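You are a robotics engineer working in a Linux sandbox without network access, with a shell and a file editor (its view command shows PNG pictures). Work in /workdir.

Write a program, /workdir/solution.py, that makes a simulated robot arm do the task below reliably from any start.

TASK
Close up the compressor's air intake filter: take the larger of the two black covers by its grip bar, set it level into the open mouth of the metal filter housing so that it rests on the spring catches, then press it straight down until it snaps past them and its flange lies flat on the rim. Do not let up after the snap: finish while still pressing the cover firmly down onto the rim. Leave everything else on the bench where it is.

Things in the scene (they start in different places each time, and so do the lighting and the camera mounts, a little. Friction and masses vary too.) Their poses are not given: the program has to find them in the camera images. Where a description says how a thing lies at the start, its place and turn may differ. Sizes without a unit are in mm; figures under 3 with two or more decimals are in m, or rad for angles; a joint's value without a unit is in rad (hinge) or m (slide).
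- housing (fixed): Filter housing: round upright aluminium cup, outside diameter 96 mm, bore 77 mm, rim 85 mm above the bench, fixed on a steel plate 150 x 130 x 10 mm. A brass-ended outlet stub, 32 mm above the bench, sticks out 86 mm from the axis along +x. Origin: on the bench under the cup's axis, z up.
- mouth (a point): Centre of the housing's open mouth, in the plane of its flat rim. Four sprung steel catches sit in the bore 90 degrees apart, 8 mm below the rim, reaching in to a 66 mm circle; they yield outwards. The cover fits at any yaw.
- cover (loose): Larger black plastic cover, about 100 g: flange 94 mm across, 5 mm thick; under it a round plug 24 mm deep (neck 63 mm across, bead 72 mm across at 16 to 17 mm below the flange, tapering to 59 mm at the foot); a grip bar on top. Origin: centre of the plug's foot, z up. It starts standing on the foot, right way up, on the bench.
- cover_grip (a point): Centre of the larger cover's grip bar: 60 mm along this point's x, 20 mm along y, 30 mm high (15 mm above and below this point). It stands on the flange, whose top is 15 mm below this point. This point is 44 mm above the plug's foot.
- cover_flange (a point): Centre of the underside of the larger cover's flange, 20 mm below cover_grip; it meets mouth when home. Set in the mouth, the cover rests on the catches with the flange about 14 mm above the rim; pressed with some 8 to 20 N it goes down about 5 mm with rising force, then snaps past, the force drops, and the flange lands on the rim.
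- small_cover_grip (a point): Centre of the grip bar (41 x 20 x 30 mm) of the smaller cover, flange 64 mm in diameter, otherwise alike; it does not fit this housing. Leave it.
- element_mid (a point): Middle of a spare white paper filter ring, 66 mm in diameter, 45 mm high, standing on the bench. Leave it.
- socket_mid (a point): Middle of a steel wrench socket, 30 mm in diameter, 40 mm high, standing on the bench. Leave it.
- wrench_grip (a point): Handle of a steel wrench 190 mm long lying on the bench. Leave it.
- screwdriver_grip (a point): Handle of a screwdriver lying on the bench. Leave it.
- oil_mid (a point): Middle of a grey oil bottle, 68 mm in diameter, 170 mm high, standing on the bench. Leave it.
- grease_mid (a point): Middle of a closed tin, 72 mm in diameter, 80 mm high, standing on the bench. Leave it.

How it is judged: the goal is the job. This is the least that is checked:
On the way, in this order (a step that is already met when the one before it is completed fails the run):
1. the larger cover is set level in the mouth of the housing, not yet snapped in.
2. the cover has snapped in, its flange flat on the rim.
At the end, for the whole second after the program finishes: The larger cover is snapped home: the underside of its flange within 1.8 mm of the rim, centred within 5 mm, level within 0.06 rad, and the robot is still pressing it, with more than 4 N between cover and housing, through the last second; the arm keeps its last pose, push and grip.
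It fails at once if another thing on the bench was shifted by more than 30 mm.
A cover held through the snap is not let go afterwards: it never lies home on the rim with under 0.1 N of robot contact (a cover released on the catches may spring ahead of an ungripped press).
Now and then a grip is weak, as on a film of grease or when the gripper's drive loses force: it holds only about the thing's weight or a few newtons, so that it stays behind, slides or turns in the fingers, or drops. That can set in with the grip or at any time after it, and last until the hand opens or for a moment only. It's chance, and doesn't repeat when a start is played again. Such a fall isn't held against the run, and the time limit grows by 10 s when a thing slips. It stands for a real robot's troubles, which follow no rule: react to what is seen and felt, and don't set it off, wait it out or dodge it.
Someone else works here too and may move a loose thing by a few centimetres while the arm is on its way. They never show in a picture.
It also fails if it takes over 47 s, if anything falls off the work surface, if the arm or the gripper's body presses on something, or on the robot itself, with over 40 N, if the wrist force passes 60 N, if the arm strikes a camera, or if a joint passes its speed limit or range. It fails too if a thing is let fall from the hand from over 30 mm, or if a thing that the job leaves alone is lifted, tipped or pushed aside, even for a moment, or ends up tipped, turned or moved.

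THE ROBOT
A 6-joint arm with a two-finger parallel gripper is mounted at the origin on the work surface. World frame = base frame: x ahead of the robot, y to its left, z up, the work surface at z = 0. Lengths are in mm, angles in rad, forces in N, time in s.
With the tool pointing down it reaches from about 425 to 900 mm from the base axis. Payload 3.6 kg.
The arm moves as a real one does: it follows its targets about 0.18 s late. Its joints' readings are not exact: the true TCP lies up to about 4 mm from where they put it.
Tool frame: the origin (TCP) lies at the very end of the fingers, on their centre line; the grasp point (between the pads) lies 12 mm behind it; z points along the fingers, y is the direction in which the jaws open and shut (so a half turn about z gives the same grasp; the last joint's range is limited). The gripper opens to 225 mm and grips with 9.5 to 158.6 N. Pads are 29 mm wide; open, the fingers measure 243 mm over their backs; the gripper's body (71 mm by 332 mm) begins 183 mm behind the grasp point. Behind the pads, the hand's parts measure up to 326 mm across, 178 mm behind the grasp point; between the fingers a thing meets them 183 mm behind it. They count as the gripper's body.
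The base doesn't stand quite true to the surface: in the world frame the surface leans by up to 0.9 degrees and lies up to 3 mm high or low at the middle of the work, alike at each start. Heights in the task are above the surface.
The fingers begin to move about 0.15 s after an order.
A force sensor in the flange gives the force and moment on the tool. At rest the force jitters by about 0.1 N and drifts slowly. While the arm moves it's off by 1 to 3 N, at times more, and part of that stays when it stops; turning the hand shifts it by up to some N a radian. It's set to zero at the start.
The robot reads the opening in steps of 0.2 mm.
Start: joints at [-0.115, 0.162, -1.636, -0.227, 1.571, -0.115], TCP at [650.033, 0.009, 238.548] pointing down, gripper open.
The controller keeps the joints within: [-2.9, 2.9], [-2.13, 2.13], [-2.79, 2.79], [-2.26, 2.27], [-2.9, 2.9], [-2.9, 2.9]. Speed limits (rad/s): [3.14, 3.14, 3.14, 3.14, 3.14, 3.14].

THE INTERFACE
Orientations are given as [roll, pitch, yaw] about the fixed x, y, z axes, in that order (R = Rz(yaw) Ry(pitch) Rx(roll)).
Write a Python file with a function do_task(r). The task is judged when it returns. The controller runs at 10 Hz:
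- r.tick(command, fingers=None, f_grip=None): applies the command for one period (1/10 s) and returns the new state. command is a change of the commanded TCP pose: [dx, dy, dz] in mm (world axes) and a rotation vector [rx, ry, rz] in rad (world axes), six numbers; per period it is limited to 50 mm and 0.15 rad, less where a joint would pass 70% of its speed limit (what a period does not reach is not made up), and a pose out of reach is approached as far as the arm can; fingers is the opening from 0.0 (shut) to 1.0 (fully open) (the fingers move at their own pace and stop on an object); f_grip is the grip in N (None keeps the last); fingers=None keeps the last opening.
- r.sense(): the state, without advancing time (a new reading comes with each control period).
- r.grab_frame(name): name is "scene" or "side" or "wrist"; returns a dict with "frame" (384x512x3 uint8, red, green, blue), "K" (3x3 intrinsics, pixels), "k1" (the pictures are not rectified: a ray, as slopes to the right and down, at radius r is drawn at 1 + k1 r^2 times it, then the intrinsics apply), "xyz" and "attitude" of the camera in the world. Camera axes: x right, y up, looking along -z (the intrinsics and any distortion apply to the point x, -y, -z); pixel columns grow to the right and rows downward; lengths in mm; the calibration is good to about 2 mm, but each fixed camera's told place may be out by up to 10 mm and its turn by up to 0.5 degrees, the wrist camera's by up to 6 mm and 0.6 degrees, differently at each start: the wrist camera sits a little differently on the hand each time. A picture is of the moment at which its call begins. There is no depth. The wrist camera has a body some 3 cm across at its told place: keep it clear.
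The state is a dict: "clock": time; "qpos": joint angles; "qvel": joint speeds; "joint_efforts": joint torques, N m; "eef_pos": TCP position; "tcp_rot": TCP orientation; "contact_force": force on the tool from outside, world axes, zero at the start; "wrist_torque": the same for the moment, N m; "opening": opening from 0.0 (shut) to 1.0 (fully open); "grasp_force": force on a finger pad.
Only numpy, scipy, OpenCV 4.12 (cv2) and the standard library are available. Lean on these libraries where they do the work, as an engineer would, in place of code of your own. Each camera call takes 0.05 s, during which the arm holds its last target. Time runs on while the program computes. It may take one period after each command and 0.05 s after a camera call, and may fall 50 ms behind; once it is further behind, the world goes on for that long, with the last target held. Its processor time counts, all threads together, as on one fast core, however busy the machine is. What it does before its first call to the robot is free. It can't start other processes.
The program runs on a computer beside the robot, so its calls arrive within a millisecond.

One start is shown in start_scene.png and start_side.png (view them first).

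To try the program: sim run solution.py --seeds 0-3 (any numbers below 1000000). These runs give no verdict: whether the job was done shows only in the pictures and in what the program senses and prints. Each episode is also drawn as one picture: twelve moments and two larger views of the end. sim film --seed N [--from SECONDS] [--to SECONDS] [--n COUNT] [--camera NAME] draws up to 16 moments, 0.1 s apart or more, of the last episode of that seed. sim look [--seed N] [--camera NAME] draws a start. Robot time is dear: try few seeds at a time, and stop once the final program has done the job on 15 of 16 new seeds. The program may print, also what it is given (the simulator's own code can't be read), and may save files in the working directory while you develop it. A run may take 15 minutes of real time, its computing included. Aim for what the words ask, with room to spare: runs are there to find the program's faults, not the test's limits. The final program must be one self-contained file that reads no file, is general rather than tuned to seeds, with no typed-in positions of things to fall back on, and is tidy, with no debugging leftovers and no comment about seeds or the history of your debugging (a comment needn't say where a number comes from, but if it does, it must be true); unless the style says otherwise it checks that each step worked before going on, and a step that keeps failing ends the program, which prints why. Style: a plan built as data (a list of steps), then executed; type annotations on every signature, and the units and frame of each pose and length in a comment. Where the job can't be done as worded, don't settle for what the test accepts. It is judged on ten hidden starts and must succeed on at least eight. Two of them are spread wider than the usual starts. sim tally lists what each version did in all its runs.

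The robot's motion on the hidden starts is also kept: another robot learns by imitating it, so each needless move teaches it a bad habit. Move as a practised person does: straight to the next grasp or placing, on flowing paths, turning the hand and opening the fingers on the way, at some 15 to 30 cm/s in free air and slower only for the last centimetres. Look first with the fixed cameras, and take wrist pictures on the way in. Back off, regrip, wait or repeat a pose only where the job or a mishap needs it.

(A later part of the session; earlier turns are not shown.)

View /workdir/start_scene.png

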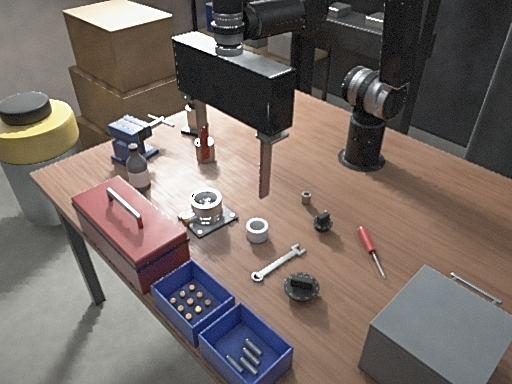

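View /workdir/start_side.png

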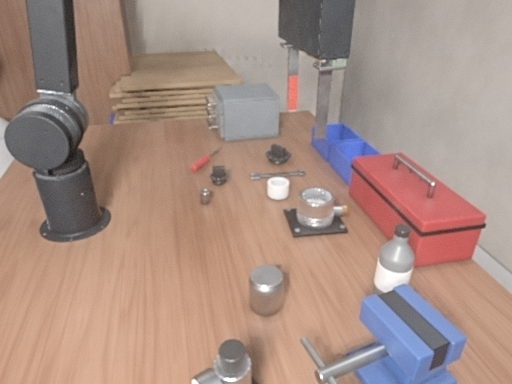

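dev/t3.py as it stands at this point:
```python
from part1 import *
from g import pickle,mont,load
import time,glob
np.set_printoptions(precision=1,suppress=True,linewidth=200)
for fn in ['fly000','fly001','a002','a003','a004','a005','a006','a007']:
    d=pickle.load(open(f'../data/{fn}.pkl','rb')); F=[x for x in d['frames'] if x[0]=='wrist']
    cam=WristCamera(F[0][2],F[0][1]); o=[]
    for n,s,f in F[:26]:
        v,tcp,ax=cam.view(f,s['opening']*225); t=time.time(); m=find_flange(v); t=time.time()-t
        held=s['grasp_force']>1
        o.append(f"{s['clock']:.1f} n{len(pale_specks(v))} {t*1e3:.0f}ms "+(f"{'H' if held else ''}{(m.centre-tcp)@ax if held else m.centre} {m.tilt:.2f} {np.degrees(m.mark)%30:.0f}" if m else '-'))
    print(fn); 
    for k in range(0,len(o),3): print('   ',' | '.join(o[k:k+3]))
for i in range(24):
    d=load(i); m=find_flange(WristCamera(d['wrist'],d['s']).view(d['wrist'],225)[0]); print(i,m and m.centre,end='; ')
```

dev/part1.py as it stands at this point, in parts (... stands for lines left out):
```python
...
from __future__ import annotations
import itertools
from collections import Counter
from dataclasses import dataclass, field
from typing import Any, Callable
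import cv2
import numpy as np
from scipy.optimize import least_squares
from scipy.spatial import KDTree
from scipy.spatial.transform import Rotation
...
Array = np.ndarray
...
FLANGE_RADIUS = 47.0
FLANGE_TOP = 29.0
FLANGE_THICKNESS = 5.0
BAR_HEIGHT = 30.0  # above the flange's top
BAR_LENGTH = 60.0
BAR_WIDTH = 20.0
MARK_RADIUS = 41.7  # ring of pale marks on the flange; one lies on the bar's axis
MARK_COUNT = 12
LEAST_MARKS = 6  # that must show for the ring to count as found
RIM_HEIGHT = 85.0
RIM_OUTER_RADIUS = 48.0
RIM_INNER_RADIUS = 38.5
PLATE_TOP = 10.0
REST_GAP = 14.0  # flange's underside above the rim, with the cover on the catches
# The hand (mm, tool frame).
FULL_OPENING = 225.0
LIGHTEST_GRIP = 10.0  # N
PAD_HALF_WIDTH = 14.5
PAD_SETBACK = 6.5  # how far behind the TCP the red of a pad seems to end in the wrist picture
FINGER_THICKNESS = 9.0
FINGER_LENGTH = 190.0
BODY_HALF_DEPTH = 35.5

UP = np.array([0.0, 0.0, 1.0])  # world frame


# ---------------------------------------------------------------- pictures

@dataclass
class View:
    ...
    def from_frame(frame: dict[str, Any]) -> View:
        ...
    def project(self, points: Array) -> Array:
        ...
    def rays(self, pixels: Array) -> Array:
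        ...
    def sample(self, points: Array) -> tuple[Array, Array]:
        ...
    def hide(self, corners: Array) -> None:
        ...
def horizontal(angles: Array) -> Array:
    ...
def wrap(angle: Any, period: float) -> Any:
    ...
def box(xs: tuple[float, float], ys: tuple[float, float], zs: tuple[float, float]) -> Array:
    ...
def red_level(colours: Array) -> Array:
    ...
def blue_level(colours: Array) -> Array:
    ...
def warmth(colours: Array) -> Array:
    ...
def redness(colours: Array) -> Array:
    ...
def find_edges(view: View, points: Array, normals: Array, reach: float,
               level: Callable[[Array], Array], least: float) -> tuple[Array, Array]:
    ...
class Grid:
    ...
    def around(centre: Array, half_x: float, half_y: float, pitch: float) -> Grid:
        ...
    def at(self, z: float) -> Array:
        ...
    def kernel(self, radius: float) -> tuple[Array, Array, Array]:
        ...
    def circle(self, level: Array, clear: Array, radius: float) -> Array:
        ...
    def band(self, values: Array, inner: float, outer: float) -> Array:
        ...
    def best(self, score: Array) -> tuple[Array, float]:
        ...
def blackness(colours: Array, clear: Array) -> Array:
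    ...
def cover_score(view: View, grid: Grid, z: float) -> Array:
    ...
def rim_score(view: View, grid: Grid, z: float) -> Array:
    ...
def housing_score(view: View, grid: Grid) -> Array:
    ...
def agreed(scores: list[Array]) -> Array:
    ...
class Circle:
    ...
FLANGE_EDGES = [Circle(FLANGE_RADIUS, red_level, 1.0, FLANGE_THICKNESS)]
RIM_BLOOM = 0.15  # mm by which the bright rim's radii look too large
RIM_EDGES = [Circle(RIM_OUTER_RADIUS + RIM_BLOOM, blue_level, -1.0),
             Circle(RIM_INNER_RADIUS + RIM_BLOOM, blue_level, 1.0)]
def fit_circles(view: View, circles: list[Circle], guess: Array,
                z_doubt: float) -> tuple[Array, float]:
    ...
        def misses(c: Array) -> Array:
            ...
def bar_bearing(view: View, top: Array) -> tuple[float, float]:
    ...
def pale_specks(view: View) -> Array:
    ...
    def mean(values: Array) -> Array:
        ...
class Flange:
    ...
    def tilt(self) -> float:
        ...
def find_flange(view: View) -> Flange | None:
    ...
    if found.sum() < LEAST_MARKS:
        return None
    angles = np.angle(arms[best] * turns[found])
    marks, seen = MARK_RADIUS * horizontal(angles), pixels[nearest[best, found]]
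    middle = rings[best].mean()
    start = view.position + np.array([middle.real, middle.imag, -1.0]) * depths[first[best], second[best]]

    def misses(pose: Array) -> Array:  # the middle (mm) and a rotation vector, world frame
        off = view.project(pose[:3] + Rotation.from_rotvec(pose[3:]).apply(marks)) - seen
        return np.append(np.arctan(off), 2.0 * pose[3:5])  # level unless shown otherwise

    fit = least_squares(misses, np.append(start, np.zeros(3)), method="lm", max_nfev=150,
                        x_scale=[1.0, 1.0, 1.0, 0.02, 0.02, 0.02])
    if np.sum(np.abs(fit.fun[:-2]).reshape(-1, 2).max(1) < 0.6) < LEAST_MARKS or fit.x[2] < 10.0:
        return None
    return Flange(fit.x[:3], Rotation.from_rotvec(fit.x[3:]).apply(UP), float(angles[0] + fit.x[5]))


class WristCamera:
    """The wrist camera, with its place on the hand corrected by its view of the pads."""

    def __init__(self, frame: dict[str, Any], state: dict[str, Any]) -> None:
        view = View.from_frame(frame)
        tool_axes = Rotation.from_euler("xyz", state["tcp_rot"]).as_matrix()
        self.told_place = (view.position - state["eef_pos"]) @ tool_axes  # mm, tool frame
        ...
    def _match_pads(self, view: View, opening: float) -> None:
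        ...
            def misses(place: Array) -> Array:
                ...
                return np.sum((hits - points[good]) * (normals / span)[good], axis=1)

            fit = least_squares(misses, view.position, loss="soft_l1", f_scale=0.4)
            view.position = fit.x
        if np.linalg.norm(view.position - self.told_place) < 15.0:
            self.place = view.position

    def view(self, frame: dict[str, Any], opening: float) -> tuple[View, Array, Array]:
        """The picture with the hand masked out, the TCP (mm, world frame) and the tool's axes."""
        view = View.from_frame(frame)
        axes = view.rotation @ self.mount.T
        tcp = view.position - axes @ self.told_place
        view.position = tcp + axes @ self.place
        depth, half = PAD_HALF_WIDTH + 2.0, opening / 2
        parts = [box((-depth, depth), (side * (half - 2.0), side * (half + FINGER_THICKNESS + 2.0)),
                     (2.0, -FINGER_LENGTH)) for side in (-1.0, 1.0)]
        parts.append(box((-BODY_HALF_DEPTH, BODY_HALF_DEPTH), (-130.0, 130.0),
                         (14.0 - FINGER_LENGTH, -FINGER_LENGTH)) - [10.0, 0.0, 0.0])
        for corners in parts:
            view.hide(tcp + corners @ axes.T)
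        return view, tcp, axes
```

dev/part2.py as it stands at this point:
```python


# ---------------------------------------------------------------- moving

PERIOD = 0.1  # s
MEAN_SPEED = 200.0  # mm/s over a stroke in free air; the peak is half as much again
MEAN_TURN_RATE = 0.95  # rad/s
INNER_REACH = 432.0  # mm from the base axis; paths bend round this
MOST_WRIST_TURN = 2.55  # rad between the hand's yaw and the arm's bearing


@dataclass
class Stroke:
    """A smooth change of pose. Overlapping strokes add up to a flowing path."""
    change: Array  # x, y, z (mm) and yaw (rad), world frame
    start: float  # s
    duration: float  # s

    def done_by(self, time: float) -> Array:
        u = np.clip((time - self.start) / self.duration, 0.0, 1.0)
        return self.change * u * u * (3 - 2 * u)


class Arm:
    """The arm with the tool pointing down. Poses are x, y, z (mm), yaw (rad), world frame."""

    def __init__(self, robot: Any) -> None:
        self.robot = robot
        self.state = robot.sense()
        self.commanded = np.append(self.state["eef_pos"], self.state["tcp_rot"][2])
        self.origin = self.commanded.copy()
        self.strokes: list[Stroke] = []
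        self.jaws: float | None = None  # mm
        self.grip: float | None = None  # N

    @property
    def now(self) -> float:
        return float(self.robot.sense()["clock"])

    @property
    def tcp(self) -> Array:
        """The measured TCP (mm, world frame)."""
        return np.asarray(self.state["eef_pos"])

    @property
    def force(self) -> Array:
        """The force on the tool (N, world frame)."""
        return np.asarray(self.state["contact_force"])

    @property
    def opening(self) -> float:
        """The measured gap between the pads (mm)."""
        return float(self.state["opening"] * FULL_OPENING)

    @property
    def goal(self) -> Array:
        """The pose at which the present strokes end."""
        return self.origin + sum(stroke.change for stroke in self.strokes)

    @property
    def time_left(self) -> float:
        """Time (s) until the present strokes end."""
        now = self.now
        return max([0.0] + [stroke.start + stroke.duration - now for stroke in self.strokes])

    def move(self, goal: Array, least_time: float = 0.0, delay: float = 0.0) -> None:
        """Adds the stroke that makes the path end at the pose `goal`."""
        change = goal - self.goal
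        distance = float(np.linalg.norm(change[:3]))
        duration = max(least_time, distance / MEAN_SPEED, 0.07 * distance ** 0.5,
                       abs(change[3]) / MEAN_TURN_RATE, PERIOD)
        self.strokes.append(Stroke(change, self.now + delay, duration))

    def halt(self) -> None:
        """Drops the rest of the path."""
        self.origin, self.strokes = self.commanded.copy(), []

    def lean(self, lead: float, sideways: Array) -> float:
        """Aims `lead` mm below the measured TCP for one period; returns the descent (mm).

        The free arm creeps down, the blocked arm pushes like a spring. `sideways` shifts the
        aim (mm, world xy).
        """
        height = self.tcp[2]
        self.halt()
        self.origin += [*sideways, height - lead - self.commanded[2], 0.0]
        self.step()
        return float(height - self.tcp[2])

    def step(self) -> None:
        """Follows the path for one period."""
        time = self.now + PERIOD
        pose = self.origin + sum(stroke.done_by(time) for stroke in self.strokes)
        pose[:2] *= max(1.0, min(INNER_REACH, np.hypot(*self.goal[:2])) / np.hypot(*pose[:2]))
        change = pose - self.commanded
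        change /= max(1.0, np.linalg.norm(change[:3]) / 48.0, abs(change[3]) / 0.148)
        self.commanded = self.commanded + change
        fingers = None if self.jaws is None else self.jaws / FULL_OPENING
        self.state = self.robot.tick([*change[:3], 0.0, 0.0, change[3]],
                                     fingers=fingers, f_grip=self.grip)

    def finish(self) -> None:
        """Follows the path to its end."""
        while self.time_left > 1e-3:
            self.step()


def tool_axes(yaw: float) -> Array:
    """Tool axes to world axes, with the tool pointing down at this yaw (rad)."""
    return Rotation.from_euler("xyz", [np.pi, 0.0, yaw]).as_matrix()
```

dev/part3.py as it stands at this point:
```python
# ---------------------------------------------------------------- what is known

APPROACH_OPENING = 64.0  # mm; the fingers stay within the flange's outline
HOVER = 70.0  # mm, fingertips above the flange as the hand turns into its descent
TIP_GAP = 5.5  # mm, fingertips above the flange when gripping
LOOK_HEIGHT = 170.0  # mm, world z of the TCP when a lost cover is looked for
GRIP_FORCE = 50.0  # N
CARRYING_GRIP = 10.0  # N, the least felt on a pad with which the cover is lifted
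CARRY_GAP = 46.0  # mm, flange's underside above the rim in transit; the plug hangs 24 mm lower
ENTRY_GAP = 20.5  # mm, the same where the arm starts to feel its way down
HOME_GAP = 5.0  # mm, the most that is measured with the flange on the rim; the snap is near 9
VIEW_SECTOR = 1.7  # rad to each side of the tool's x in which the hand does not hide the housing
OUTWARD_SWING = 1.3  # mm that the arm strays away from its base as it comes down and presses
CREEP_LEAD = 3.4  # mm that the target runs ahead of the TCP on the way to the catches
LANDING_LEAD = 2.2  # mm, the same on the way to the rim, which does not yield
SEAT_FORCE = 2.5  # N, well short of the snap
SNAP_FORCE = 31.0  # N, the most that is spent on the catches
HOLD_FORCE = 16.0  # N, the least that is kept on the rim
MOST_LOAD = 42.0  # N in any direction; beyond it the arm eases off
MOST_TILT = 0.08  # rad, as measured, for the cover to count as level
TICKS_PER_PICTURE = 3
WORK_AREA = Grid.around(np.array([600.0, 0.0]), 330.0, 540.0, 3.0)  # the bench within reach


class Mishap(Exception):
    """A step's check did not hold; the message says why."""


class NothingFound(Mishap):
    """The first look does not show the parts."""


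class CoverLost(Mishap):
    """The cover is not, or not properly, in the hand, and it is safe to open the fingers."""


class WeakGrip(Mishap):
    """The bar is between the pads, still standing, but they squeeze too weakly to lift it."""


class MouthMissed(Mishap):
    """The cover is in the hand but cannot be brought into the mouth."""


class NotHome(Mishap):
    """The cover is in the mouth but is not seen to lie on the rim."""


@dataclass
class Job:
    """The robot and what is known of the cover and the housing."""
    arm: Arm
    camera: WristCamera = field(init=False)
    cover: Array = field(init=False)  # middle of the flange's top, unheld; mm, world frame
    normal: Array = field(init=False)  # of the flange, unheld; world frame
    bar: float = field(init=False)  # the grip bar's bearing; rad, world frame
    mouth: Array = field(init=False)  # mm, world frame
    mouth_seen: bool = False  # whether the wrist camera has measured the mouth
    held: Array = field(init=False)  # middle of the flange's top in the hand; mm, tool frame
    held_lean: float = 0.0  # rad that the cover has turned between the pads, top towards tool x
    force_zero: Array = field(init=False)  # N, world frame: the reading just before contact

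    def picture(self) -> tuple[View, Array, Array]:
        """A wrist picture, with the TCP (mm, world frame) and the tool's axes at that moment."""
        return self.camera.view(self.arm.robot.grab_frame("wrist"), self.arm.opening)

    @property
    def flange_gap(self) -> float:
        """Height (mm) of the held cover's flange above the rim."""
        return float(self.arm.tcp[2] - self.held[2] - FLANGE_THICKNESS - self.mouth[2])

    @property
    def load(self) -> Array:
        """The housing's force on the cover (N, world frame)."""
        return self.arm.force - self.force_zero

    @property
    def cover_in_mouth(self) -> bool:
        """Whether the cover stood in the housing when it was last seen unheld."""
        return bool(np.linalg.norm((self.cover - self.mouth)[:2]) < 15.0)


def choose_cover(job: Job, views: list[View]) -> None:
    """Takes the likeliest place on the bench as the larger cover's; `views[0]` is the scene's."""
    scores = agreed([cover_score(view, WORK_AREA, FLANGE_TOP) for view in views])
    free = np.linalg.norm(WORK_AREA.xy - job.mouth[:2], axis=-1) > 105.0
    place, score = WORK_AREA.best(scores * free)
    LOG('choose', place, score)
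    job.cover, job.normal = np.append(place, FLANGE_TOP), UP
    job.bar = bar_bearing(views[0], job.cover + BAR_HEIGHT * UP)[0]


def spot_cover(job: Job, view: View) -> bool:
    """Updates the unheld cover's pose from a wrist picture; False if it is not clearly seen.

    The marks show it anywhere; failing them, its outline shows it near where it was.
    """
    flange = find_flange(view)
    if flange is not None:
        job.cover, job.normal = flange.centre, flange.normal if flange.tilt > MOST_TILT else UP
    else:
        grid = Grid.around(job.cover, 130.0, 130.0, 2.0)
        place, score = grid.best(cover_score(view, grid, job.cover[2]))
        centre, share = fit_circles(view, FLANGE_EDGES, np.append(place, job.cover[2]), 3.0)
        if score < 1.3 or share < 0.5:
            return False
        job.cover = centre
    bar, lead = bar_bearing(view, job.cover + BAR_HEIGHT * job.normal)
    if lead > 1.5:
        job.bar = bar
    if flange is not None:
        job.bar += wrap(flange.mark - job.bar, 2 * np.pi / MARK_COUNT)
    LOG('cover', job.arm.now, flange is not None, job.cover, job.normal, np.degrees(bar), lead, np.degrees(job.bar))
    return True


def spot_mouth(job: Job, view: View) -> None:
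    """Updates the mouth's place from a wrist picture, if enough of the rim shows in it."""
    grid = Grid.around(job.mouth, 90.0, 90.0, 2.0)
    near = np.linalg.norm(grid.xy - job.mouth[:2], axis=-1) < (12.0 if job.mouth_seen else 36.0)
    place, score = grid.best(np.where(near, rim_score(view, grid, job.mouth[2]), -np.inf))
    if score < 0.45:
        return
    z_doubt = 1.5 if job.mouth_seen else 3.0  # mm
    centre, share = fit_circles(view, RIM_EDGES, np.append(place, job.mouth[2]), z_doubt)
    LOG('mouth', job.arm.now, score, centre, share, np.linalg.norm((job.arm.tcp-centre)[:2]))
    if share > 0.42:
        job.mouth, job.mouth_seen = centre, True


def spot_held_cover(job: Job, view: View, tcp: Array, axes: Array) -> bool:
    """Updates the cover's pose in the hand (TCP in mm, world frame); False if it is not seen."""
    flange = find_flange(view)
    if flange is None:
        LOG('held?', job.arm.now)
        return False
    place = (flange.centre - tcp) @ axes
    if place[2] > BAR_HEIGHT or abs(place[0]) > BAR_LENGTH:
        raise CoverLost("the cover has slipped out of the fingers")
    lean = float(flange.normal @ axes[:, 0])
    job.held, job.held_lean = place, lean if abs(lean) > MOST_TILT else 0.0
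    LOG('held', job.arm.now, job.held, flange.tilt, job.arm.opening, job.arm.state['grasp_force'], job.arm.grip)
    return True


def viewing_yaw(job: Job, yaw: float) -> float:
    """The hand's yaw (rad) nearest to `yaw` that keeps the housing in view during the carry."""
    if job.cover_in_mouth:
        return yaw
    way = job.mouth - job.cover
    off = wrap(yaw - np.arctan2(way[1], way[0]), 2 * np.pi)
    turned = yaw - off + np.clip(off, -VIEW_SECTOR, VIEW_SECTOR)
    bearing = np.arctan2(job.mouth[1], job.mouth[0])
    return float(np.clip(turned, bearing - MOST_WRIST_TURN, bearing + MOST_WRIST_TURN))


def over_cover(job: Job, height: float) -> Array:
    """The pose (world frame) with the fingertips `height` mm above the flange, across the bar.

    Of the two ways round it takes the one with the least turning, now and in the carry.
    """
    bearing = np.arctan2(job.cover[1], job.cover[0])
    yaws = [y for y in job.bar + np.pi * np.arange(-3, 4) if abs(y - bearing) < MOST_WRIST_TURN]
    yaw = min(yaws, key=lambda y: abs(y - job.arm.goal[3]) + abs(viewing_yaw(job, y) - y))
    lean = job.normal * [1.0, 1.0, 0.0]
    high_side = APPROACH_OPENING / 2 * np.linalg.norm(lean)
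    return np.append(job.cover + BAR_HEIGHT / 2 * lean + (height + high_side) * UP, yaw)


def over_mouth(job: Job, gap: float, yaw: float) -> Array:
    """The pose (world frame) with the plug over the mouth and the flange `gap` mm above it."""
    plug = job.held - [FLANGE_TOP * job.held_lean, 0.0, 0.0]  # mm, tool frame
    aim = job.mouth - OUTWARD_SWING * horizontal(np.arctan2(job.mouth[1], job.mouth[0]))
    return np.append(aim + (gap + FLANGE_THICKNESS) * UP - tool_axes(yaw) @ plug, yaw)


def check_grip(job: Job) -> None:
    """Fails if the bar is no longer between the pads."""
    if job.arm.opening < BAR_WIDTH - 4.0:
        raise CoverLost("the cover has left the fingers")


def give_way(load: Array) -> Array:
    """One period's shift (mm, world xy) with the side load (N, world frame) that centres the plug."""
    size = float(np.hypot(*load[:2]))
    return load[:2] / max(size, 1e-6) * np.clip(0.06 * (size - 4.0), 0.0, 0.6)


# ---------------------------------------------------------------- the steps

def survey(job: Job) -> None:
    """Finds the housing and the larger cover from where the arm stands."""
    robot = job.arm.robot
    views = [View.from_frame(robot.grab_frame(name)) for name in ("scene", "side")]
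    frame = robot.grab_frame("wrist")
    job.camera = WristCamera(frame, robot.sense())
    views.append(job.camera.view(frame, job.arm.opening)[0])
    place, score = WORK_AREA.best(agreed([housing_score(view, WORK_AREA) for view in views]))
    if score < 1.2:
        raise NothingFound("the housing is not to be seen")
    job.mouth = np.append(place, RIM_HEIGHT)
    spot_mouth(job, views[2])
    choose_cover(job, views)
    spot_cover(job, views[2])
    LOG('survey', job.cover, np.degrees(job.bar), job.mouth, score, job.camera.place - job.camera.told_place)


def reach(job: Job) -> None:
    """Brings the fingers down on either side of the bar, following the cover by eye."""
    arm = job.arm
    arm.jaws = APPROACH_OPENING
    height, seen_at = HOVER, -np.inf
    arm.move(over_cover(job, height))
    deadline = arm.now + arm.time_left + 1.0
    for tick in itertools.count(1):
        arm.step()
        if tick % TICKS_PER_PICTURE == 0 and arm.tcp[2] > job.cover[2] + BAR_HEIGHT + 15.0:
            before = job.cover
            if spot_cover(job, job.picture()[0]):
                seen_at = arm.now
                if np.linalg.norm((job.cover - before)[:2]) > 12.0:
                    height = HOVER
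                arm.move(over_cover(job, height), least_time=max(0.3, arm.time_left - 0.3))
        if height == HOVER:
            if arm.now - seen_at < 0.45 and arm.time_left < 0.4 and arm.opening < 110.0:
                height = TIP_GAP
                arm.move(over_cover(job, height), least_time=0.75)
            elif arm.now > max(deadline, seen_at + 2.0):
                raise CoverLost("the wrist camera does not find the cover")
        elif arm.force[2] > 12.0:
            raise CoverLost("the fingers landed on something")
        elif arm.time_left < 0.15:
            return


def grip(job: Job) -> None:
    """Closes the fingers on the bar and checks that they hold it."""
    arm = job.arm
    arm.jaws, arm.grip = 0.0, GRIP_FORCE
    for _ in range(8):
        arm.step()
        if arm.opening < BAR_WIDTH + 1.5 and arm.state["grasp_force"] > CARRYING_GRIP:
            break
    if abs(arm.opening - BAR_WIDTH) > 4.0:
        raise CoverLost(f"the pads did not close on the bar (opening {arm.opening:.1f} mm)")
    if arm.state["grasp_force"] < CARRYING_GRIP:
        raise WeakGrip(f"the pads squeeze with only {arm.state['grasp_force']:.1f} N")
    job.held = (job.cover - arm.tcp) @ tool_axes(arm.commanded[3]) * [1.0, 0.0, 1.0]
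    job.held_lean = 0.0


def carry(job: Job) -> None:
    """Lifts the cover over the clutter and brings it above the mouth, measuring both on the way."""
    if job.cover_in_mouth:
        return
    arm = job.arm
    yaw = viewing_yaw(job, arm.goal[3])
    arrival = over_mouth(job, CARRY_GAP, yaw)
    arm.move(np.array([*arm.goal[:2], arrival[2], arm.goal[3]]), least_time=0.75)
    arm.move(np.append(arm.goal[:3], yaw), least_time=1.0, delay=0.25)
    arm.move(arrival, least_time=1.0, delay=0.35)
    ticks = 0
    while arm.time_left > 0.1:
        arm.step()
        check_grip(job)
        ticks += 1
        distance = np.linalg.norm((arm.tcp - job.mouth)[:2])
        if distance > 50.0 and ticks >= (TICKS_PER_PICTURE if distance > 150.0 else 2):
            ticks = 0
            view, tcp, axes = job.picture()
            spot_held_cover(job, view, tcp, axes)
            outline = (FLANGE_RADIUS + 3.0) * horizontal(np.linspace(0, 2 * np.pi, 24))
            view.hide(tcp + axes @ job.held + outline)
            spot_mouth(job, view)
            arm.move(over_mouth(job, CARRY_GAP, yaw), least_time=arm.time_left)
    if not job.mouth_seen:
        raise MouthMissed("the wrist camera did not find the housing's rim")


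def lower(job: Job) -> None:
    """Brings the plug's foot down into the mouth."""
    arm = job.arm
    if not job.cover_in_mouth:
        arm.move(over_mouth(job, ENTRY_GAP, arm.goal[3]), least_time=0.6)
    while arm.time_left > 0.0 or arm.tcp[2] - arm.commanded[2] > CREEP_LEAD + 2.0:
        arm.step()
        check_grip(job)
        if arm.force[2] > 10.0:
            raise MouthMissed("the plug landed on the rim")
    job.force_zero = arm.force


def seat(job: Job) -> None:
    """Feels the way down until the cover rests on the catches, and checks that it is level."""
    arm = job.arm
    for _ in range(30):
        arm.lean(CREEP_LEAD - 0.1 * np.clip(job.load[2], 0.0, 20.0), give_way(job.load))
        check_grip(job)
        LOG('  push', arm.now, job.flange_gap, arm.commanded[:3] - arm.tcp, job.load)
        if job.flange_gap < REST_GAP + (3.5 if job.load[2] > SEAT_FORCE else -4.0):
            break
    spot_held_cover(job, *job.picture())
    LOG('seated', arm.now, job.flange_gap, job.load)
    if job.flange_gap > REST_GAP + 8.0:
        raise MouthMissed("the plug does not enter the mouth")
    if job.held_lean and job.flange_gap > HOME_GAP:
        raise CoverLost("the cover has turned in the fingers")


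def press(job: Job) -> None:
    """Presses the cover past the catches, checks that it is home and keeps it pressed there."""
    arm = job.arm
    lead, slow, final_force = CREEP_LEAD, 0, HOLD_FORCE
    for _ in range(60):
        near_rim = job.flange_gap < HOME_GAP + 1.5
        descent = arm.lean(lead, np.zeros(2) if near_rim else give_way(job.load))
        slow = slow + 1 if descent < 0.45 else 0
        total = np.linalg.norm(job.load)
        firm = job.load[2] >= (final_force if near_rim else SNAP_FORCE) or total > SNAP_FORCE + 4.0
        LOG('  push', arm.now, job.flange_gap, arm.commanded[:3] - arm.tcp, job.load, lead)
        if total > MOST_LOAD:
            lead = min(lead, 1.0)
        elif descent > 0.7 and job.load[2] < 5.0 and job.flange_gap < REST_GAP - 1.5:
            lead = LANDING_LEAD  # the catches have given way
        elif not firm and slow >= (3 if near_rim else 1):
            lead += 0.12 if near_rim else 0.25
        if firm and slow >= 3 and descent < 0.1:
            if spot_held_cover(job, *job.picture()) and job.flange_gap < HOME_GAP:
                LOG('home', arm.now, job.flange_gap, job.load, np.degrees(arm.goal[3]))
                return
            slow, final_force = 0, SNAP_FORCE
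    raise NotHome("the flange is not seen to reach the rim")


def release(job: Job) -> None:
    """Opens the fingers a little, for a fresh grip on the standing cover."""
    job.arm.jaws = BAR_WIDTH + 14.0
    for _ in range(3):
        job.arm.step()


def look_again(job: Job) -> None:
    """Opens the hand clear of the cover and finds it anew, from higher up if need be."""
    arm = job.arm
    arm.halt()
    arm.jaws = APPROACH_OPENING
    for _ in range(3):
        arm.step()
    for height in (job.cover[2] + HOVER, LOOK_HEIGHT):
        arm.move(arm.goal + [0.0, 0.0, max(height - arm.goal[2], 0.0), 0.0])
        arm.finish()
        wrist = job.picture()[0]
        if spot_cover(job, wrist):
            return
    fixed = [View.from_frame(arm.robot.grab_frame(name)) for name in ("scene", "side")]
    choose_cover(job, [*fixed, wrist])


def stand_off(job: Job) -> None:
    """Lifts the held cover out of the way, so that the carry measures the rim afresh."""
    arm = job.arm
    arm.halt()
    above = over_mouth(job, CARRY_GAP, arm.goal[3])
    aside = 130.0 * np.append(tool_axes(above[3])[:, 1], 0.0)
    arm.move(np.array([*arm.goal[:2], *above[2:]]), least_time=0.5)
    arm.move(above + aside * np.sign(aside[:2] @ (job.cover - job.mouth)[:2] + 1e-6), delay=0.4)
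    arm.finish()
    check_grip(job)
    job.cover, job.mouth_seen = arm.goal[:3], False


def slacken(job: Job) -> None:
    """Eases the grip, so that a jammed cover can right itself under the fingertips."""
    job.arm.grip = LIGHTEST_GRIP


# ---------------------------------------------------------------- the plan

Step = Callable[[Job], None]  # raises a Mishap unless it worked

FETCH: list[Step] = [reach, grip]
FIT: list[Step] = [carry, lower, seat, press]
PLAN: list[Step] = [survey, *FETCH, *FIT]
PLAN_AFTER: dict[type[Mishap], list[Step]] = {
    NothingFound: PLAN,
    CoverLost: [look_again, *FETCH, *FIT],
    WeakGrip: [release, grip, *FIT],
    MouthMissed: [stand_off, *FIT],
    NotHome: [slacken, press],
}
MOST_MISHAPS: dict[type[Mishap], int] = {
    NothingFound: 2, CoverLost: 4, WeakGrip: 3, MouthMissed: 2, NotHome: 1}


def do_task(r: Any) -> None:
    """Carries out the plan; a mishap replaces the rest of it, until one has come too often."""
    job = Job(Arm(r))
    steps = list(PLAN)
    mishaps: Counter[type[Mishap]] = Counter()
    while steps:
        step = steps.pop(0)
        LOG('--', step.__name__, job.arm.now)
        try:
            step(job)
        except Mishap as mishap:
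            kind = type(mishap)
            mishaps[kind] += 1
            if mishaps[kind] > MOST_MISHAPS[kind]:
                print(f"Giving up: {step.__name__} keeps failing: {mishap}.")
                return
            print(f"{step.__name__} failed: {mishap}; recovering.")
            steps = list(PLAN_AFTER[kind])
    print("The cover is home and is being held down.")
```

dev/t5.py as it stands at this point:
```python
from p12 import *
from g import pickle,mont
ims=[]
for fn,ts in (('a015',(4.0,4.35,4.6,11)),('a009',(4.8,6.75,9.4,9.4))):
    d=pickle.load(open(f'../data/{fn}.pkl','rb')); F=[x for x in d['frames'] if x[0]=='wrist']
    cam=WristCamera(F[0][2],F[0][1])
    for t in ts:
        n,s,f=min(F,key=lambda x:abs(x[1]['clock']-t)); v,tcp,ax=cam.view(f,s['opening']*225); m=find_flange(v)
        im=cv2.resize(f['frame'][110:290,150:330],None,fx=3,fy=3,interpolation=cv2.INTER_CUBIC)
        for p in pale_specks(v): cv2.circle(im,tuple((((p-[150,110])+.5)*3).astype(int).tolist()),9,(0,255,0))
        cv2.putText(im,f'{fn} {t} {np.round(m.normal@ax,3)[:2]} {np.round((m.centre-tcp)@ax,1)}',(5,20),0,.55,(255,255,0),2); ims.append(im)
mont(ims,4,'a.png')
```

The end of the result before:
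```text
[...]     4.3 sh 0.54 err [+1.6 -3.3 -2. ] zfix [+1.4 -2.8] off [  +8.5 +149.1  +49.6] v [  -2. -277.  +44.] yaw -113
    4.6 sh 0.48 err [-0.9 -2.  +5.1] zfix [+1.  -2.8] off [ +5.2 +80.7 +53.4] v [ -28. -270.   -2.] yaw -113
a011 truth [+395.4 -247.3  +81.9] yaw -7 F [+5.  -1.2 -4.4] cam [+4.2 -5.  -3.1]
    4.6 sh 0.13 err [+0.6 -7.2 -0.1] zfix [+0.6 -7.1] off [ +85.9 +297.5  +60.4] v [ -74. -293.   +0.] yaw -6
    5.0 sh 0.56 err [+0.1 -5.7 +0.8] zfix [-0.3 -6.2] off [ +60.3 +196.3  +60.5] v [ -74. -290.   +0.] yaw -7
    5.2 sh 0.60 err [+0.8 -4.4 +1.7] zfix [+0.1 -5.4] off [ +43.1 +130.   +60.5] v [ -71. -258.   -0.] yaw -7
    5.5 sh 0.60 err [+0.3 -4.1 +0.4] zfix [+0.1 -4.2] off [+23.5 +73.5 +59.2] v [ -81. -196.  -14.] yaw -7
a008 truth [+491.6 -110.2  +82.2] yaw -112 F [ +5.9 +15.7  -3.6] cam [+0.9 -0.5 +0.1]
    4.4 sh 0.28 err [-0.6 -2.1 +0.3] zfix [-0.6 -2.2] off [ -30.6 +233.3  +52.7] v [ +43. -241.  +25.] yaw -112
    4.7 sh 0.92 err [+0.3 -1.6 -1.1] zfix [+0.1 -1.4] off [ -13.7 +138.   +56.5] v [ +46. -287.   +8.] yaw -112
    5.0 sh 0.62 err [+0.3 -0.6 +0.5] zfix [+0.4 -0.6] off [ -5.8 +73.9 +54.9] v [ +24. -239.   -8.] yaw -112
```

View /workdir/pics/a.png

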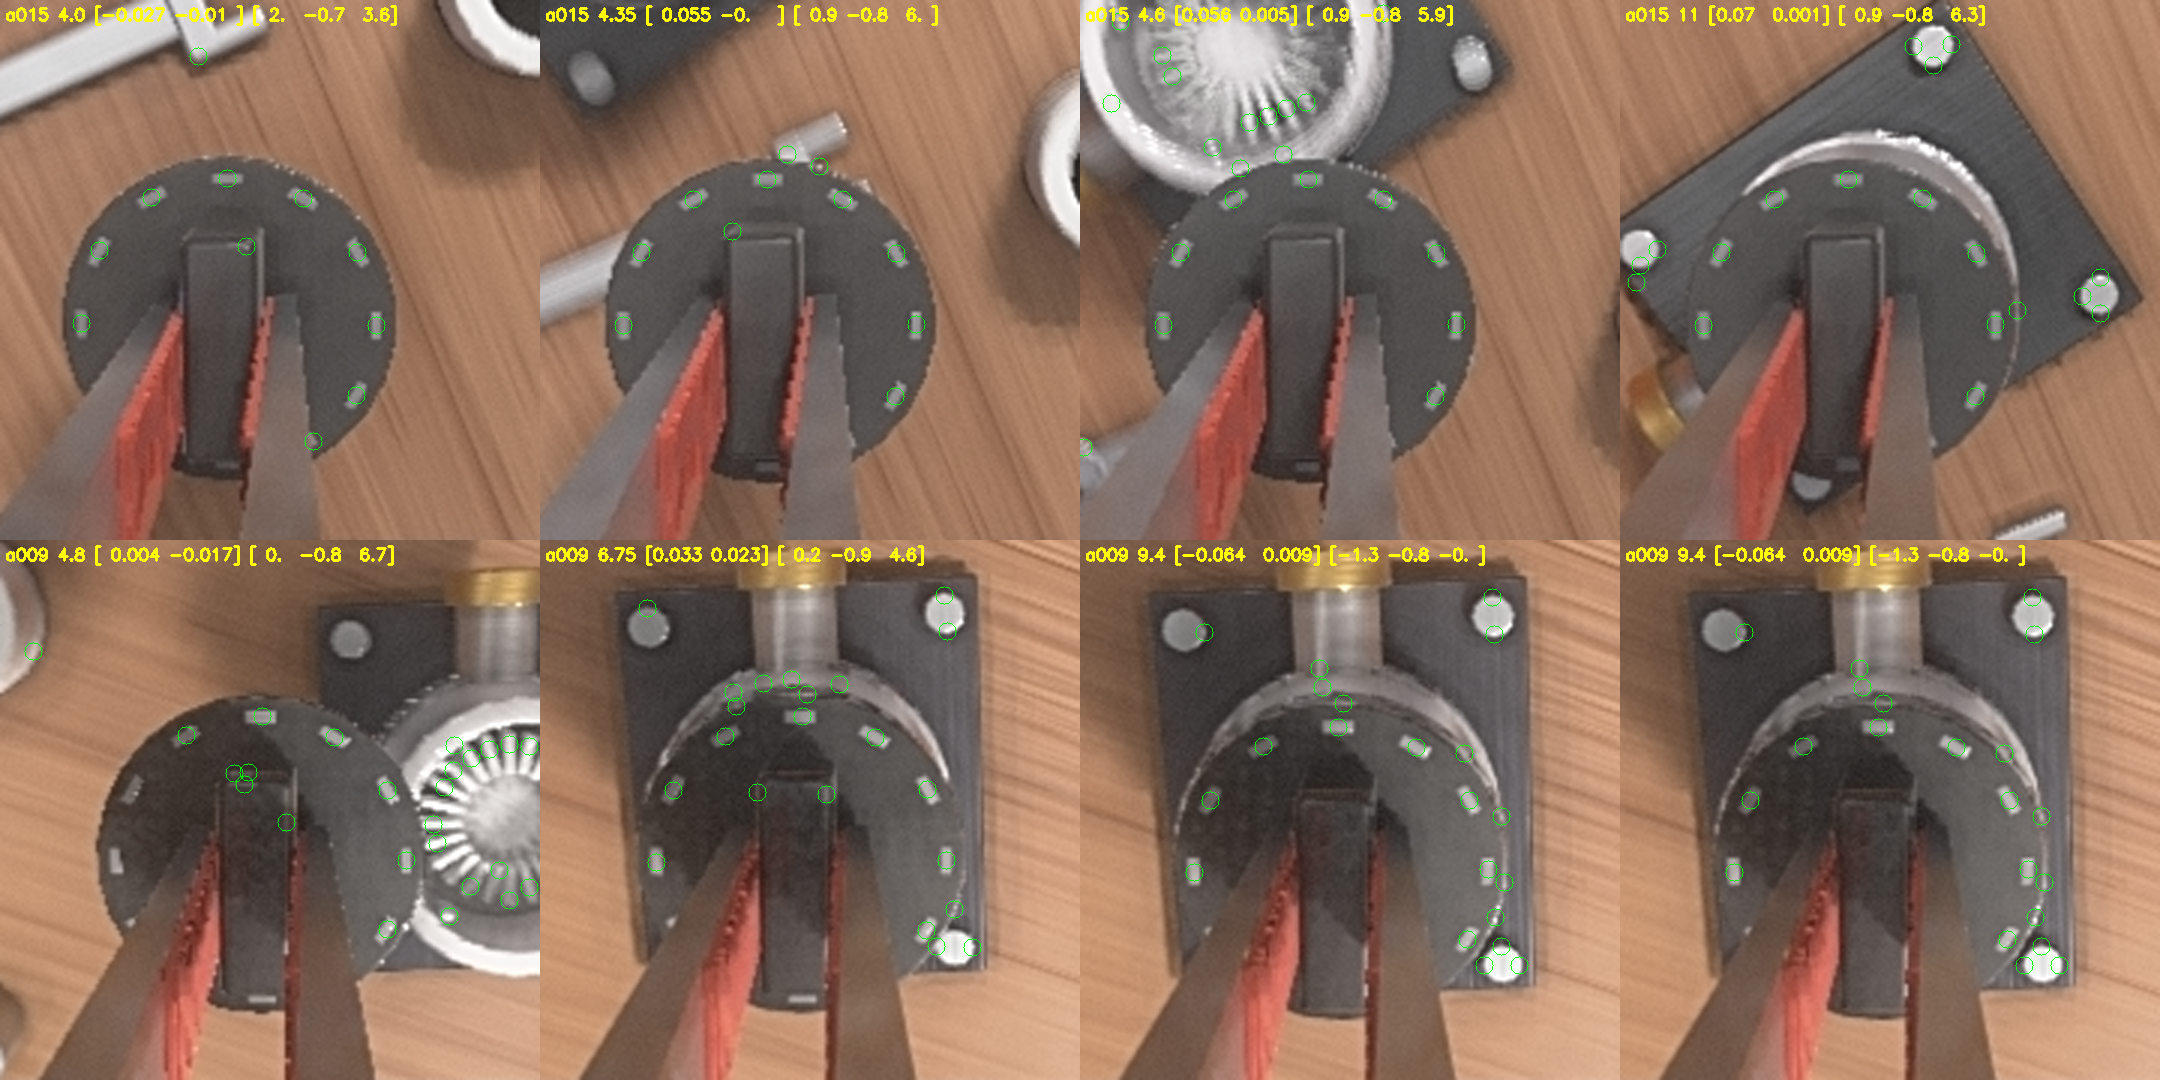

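```bash
cd /workdir/dev; python3 - <<'E'
def cut(a,b,new=''):
    global s
    i=s.index(a); j=s.index(b,i); s=s[:i]+new+s[j:]
def rep(a,b):
    global s
    assert s.count(a)==1,a
    s=s.replace(a,b)
s=open('part1.py').read()
cut("    def misses(pose: Array) -> Array:  # the middle","class WristCamera",'''    def misses(pose: Array, stiffness: float) -> Array:
        """Pixel errors for a middle (mm) and rotation vector (world frame), and a pull to level."""
        off = view.project(pose[:3] + Rotation.from_rotvec(pose[3:]).apply(marks)) - seen
        return np.append(np.arctan(2.0 * off), stiffness * pose[3:5])  # stray spots saturate

    # The flange is taken to be level unless that leaves more than one mark unexplained.
    for stiffness, needed in ((100.0, max(len(marks) - 1, LEAST_MARKS)), (2.0, LEAST_MARKS)):
        fit = least_squares(misses, np.append(start, np.zeros(3)), args=(stiffness,), method="lm",
                            x_scale=[1.0, 1.0, 1.0, 0.02, 0.02, 0.02], max_nfev=150)
        errors = np.tan(np.abs(fit.fun[:-2])).reshape(-1, 2).max(1) / 2.0  # pixels
        if np.sum(errors < 0.6) >= needed and fit.x[2] > FLANGE_TOP / 3:
            normal = Rotation.from_rotvec(fit.x[3:]).apply(UP)
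            return Flange(fit.x[:3], normal, float(angles[0] + fit.x[5]))
    return None


''')
rep('''    def view(self, frame: dict[str, Any], opening: float) -> tuple[View, Array, Array]:
        """The picture with the hand masked out, the TCP (mm, world frame) and the tool's axes."""''','''    def view(self, frame: dict[str, Any], opening: float,
             velocity: Array) -> tuple[View, Array, Array]:
        """The picture with the hand masked out, the TCP (mm, world frame) and the tool's axes.

        `opening` is the gap between the pads (mm), `velocity` the hand's (mm/s, world frame).
        """''')
rep("tcp = view.position - axes @ self.told_place\n","tcp = view.position - axes @ self.told_place - BLUR_DELAY * velocity\n")
rep("BODY_HALF_DEPTH = 35.5\n","BODY_HALF_DEPTH = 35.5\nBLUR_DELAY = 0.006  # s by which a wrist picture trails the moving hand\n")
open('part1.py','w').write(s)

s=open('part2.py').read()
rep("        self.jaws: float","        self.velocity = np.zeros(3)  # mm/s, world frame\n        self.jaws: float")
rep('''        self.state = self.robot.tick([*change[:3], 0.0, 0.0, change[3]],
                                     fingers=fingers, f_grip=self.grip)
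''','''        place, clock = self.tcp, self.state["clock"]
        self.state = self.robot.tick([*change[:3], 0.0, 0.0, change[3]],
                                     fingers=fingers, f_grip=self.grip)
        self.velocity = (self.tcp - place) / (self.state["clock"] - clock)
''')
cut("    def lean(","    def step(",'''    def lean(self, lead: float, sideways: Array | float = 0.0) -> float:
        """Aims `lead` mm below the measured TCP for one period; returns the descent (mm).

        The free arm creeps down, the blocked arm pushes like a spring. `sideways` shifts the
        aim (mm, world xy).
        """
        place = self.tcp
        aside = self.commanded[:2] + sideways - place[:2]
        aside /= max(1.0, np.linalg.norm(aside) / MOST_SIDE_LEAD)
        self.halt()
        self.origin[:3] = place + np.append(aside, -lead)
        self.step()
        return float(place[2] - self.tcp[2])

''')
rep("MOST_WRIST_TURN =","MOST_SIDE_LEAD = 4.0  # mm that the target may lie beside the TCP in contact\nMOST_WRIST_TURN =")
open('part2.py','w').write(s)

s=open('part3.py').read()
rep("TIP_GAP = 5.5  # mm, fingertips above the flange when gripping","TIP_GAP = 2.0  # mm, fingertips above the flange where they start to feel for it")
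rep("GRIP_FORCE = 50.0  # N","GRIP_FORCE = 25.0  # N; light enough for the rim to turn the cover flat between the pads")
rep("SEAT_FORCE = 2.5  # N, well short of the snap","TOUCH_FORCE = 2.5  # N, well short of the snap\nBUMP_FORCE = 12.0  # N that stops a move meant to be free")
s=s.replace("SEAT_FORCE","TOUCH_FORCE")
rep('''        return self.camera.view(self.arm.robot.grab_frame("wrist"), self.arm.opening)''','''        arm = self.arm
        return self.camera.view(arm.robot.grab_frame("wrist"), arm.opening, arm.velocity)''')
rep("job.camera.view(frame, job.arm.opening)[0]","job.camera.view(frame, job.arm.opening, job.arm.velocity)[0]")
rep('''"""The housing's force on the cover (N, world frame)."""''','''"""The force of contact on the hand (N, world frame)."""''')
cut("def give_way","# ---------------------------------------------------------------- the steps",'''def give_way(load: Array, slack: float, gain: float) -> Array:
    """One period's shift (mm, world xy) with the side load (N, world frame) that centres the plug.

    The shift is `gain` mm for each newton above `slack`.
    """
    size = float(np.hypot(*load[:2]))
    return load[:2] / max(size, 1e-6) * np.clip(gain * (size - slack), 0.0, 0.8)


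''')
rep("job.cover[2] + BAR_HEIGHT + 15.0:","job.cover[2] + 20.0:")
rep('''                arm.move(over_cover(job, height), least_time=0.75)
''','''                job.force_zero = arm.force
                arm.move(over_cover(job, height), least_time=0.75)
''')
rep("elif arm.force[2] > 12.0:","elif job.load[2] > BUMP_FORCE and arm.tcp[2] > job.cover[2] + 8.0:")
rep("elif arm.time_left < 0.15:\n            return","elif arm.time_left < 0.2:\n            return")
rep('''def grip(job''','''def touch(job: Job) -> None:
    """Rests the fingertips on the flange, so that the press does not hang on the pads' friction."""
    arm = job.arm
    arm.jaws = BAR_WIDTH + 7.0
    while job.load[2] < 2 * TOUCH_FORCE and not arm.caught_up(CREEP_LEAD + 1.0):
        arm.step()
    job.force_zero = np.minimum(arm.force, job.force_zero + 1.5)
    for _ in range(15):
        LOG('  touch', arm.now, arm.tcp[2]-job.cover[2], job.load, arm.opening)
        if job.load[2] > TOUCH_FORCE:
            arm.jaws = 0.0
            arm.lean(1.0)
            return
        arm.lean(LANDING_LEAD + 0.5)
    raise CoverLost("the fingertips do not meet the flange")


def grip(job''')
rep("    arm.jaws, arm.grip = 0.0, GRIP_FORCE\n    for _ in range(8):","    arm.jaws, arm.grip = 0.0, GRIP_FORCE\n    for _ in range(6):")
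rep("            arm.jaws = 0.0\n            arm.lean(1.0)\n            return\n","            return\n")
rep("        arm.step()\n        if arm.opening < BAR_WIDTH + 1.5","        arm.lean(RESTING_LEAD)\n        if arm.opening < BAR_WIDTH + 1.5")
rep("TOUCH_FORCE = 2.5","RESTING_LEAD = 1.0  # mm, the same for staying in light contact\nTOUCH_FORCE = 2.5")
rep("lead = min(lead, 1.0)","lead = min(lead, RESTING_LEAD)")
rep("* [1.0, 0.0, 1.0]\n    job.held_lean = 0.0","* [1.0, 0.0, 0.0]\n    job.held_lean = 0.0\n    LOG('gripped', arm.now, arm.tcp[2]-job.cover[2], job.load, arm.state['grasp_force'])")
rep('''    if not job.cover_in_mouth:
        arm.move(over_mouth(job, ENTRY_GAP, arm.goal[3]), least_time=0.6)
    while arm.time_left > 0.0 or arm.tcp[2] - arm.commanded[2] > CREEP_LEAD + 2.0:''','''    if job.cover_in_mouth:
        return
    job.force_zero = arm.force
    arm.move(over_mouth(job, ENTRY_GAP, arm.goal[3]), least_time=0.6)
    while not arm.caught_up(CREEP_LEAD + 2.0):''')
rep("if arm.force[2] > 10.0:","if job.load[2] > BUMP_FORCE:")
rep("0.0, 20.0), give_way(job.load))","0.0, 20.0), give_way(job.load, 2.5, 0.15))")
rep("np.zeros(2) if near_rim else give_way(job.load))","0.0 if near_rim else give_way(job.load, 4.0, 0.06))")
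rep("FETCH: list[Step] = [reach, grip]","FETCH: list[Step] = [reach, touch, grip]")
open('part3.py','w').write(s)
s=open('part2.py').read()
rep("    def finish(self)",'''    def caught_up(self, lag: float) -> bool:
        """Whether the path has ended and the TCP is at most `lag` mm above its end."""
        return self.time_left < 1e-3 and self.tcp[2] - self.commanded[2] <= lag

    def finish(self)''')
open('part2.py','w').write(s)
E
sed -i "s/s\['opening'\]\*225)/s['opening']*225,np.zeros(3))/" t3.py t4.py t5.py; sed -i "s/for fn in \[.*/for fn in ['a009','a011','a015','a012']:/; /^for i in range(24)/,\$d" t3.py; OMP_NUM_THREADS=1 python3 t3.py
```

```text
a009
    0.1 n17 8ms - | 0.7 n19 6ms - | 1.0 n12 6ms -
    1.4 n45 16ms - | 1.7 n26 9ms [449.  184.1  26. ] 0.00 21 | 2.1 n24 9ms [449.9 183.   28. ] 0.00 21
    3.5 n26 11ms H[ 0.4 -0.9  4.2] 0.00 21 | 3.9 n30 10ms H[ 0.3 -0.9  3.9] 0.00 21 | 4.2 n45 11ms H[ 0.4 -1.   4.9] 0.00 20
    4.6 n47 12ms H[ 0.3 -0.9  4.2] 0.00 20 | 4.8 n42 12ms H[ 0.2 -0.9  6.1] 0.00 20 | 6.8 n25 9ms H[ 0.3 -0.9  4.4] 0.00 20
    9.4 n24 20ms H[-1.4 -0.9 -0. ] 0.06 20
a011
    0.1 n18 7ms - | 0.7 n16 7ms - | 1.0 n18 9ms [523.5 269.8  18.9] 0.00 29
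    1.4 n25 18ms [526.  266.5  23.7] 0.03 30 | 1.7 n19 12ms [528.5 264.   24. ] 0.01 29 | 2.1 n22 13ms [530.5 261.7  25.5] 0.01 29
    3.2 n22 8ms H[-1.  -1.1  3.3] 0.00 29 | 3.6 n17 12ms H[-0.7 -0.9  6.3] 0.00 23 | 3.9 n19 9ms H[-0.8 -0.8  6.9] 0.00 2
    4.3 n12 9ms H[-0.5 -0.9  6.6] 0.00 7 | 4.6 n27 10ms H[-0.4 -0.8  6.7] 0.00 24 | 5.0 n44 10ms H[-0.5 -0.8  6.8] 0.00 23
    5.2 n42 11ms H[-0.5 -0.9  6.7] 0.00 23 | 5.5 n57 13ms H[-0.5 -0.8  6.4] 0.00 23 | 7.3 n31 9ms H[-0.4 -0.9  6.4] 0.00 23
    10.2 n26 11ms H[-0.5 -0.9  7. ] 0.00 23
a015
    0.1 n47 10ms [632.7  93.4  25.6] 0.00 8 | 0.6 n42 11ms [633.2  93.8  25.5] 0.00 8 | 1.0 n45 9ms [634.3  95.3  25. ] 0.00 7
    1.3 n40 10ms [635.9  96.3  24.5] 0.00 7 | 1.7 n49 9ms [637.7  96.3  24.3] 0.00 7 | 2.0 n21 8ms [639.5  95.4  24.8] 0.00 7
    2.4 n29 8ms [640.6  93.5  24.3] 0.00 7 | 3.6 n31 8ms H[ 1.9 -0.8  3.6] 0.00 7 | 4.0 n25 8ms H[ 1.9 -0.8  3.6] 0.00 7
    4.3 n34 9ms H[ 1.1 -0.8  6.1] 0.00 7 | 4.6 n26 8ms H[ 1.1 -0.7  5.9] 0.00 7 | 8.5 n18 9ms H[ 1.1 -0.7  5.8] 0.00 7
    11.0 n18 8ms H[ 1.1 -0.8  6.4] 0.00 7
a012
    0.1 n39 6ms - | 0.6 n37 6ms - | 1.0 n47 17ms -
    1.3 n66 12ms [361.  306.5  32.1] 0.00 13 | 1.7 n41 9ms [360.9 305.2  29.1] 0.00 13 | 2.0 n27 8ms [362.4 302.8  28.7] 0.00 13
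    2.4 n15 8ms [364.1 301.1  27.1] 0.00 13 | 3.7 n9 9ms H[-0.9 -1.2  5.9] 0.00 13 | 4.1 n8 8ms H[-0.8 -1.3  5.3] 0.00 7
    4.4 n15 10ms H[-1.1 -1.2  5.5] 0.03 15 | 4.8 n29 9ms H[-1.  -1.   5.7] 0.00 20 | 5.1 n39 8ms H[-1.  -0.9  5.8] 0.00 9
    5.5 n65 9ms H[-1.  -0.9  5.6] 0.00 8 | 5.7 n63 11ms H[-1.  -1.   5.8] 0.00 8 | 6.0 n64 9ms H[-1.1 -1.   5.7] 0.00 8
    7.9 n28 9ms H[-1.1 -1.1  5.4] 0.00 8 | 10.5 n24 8ms H[-1.1 -1.1  5.3] 0.00 8
```

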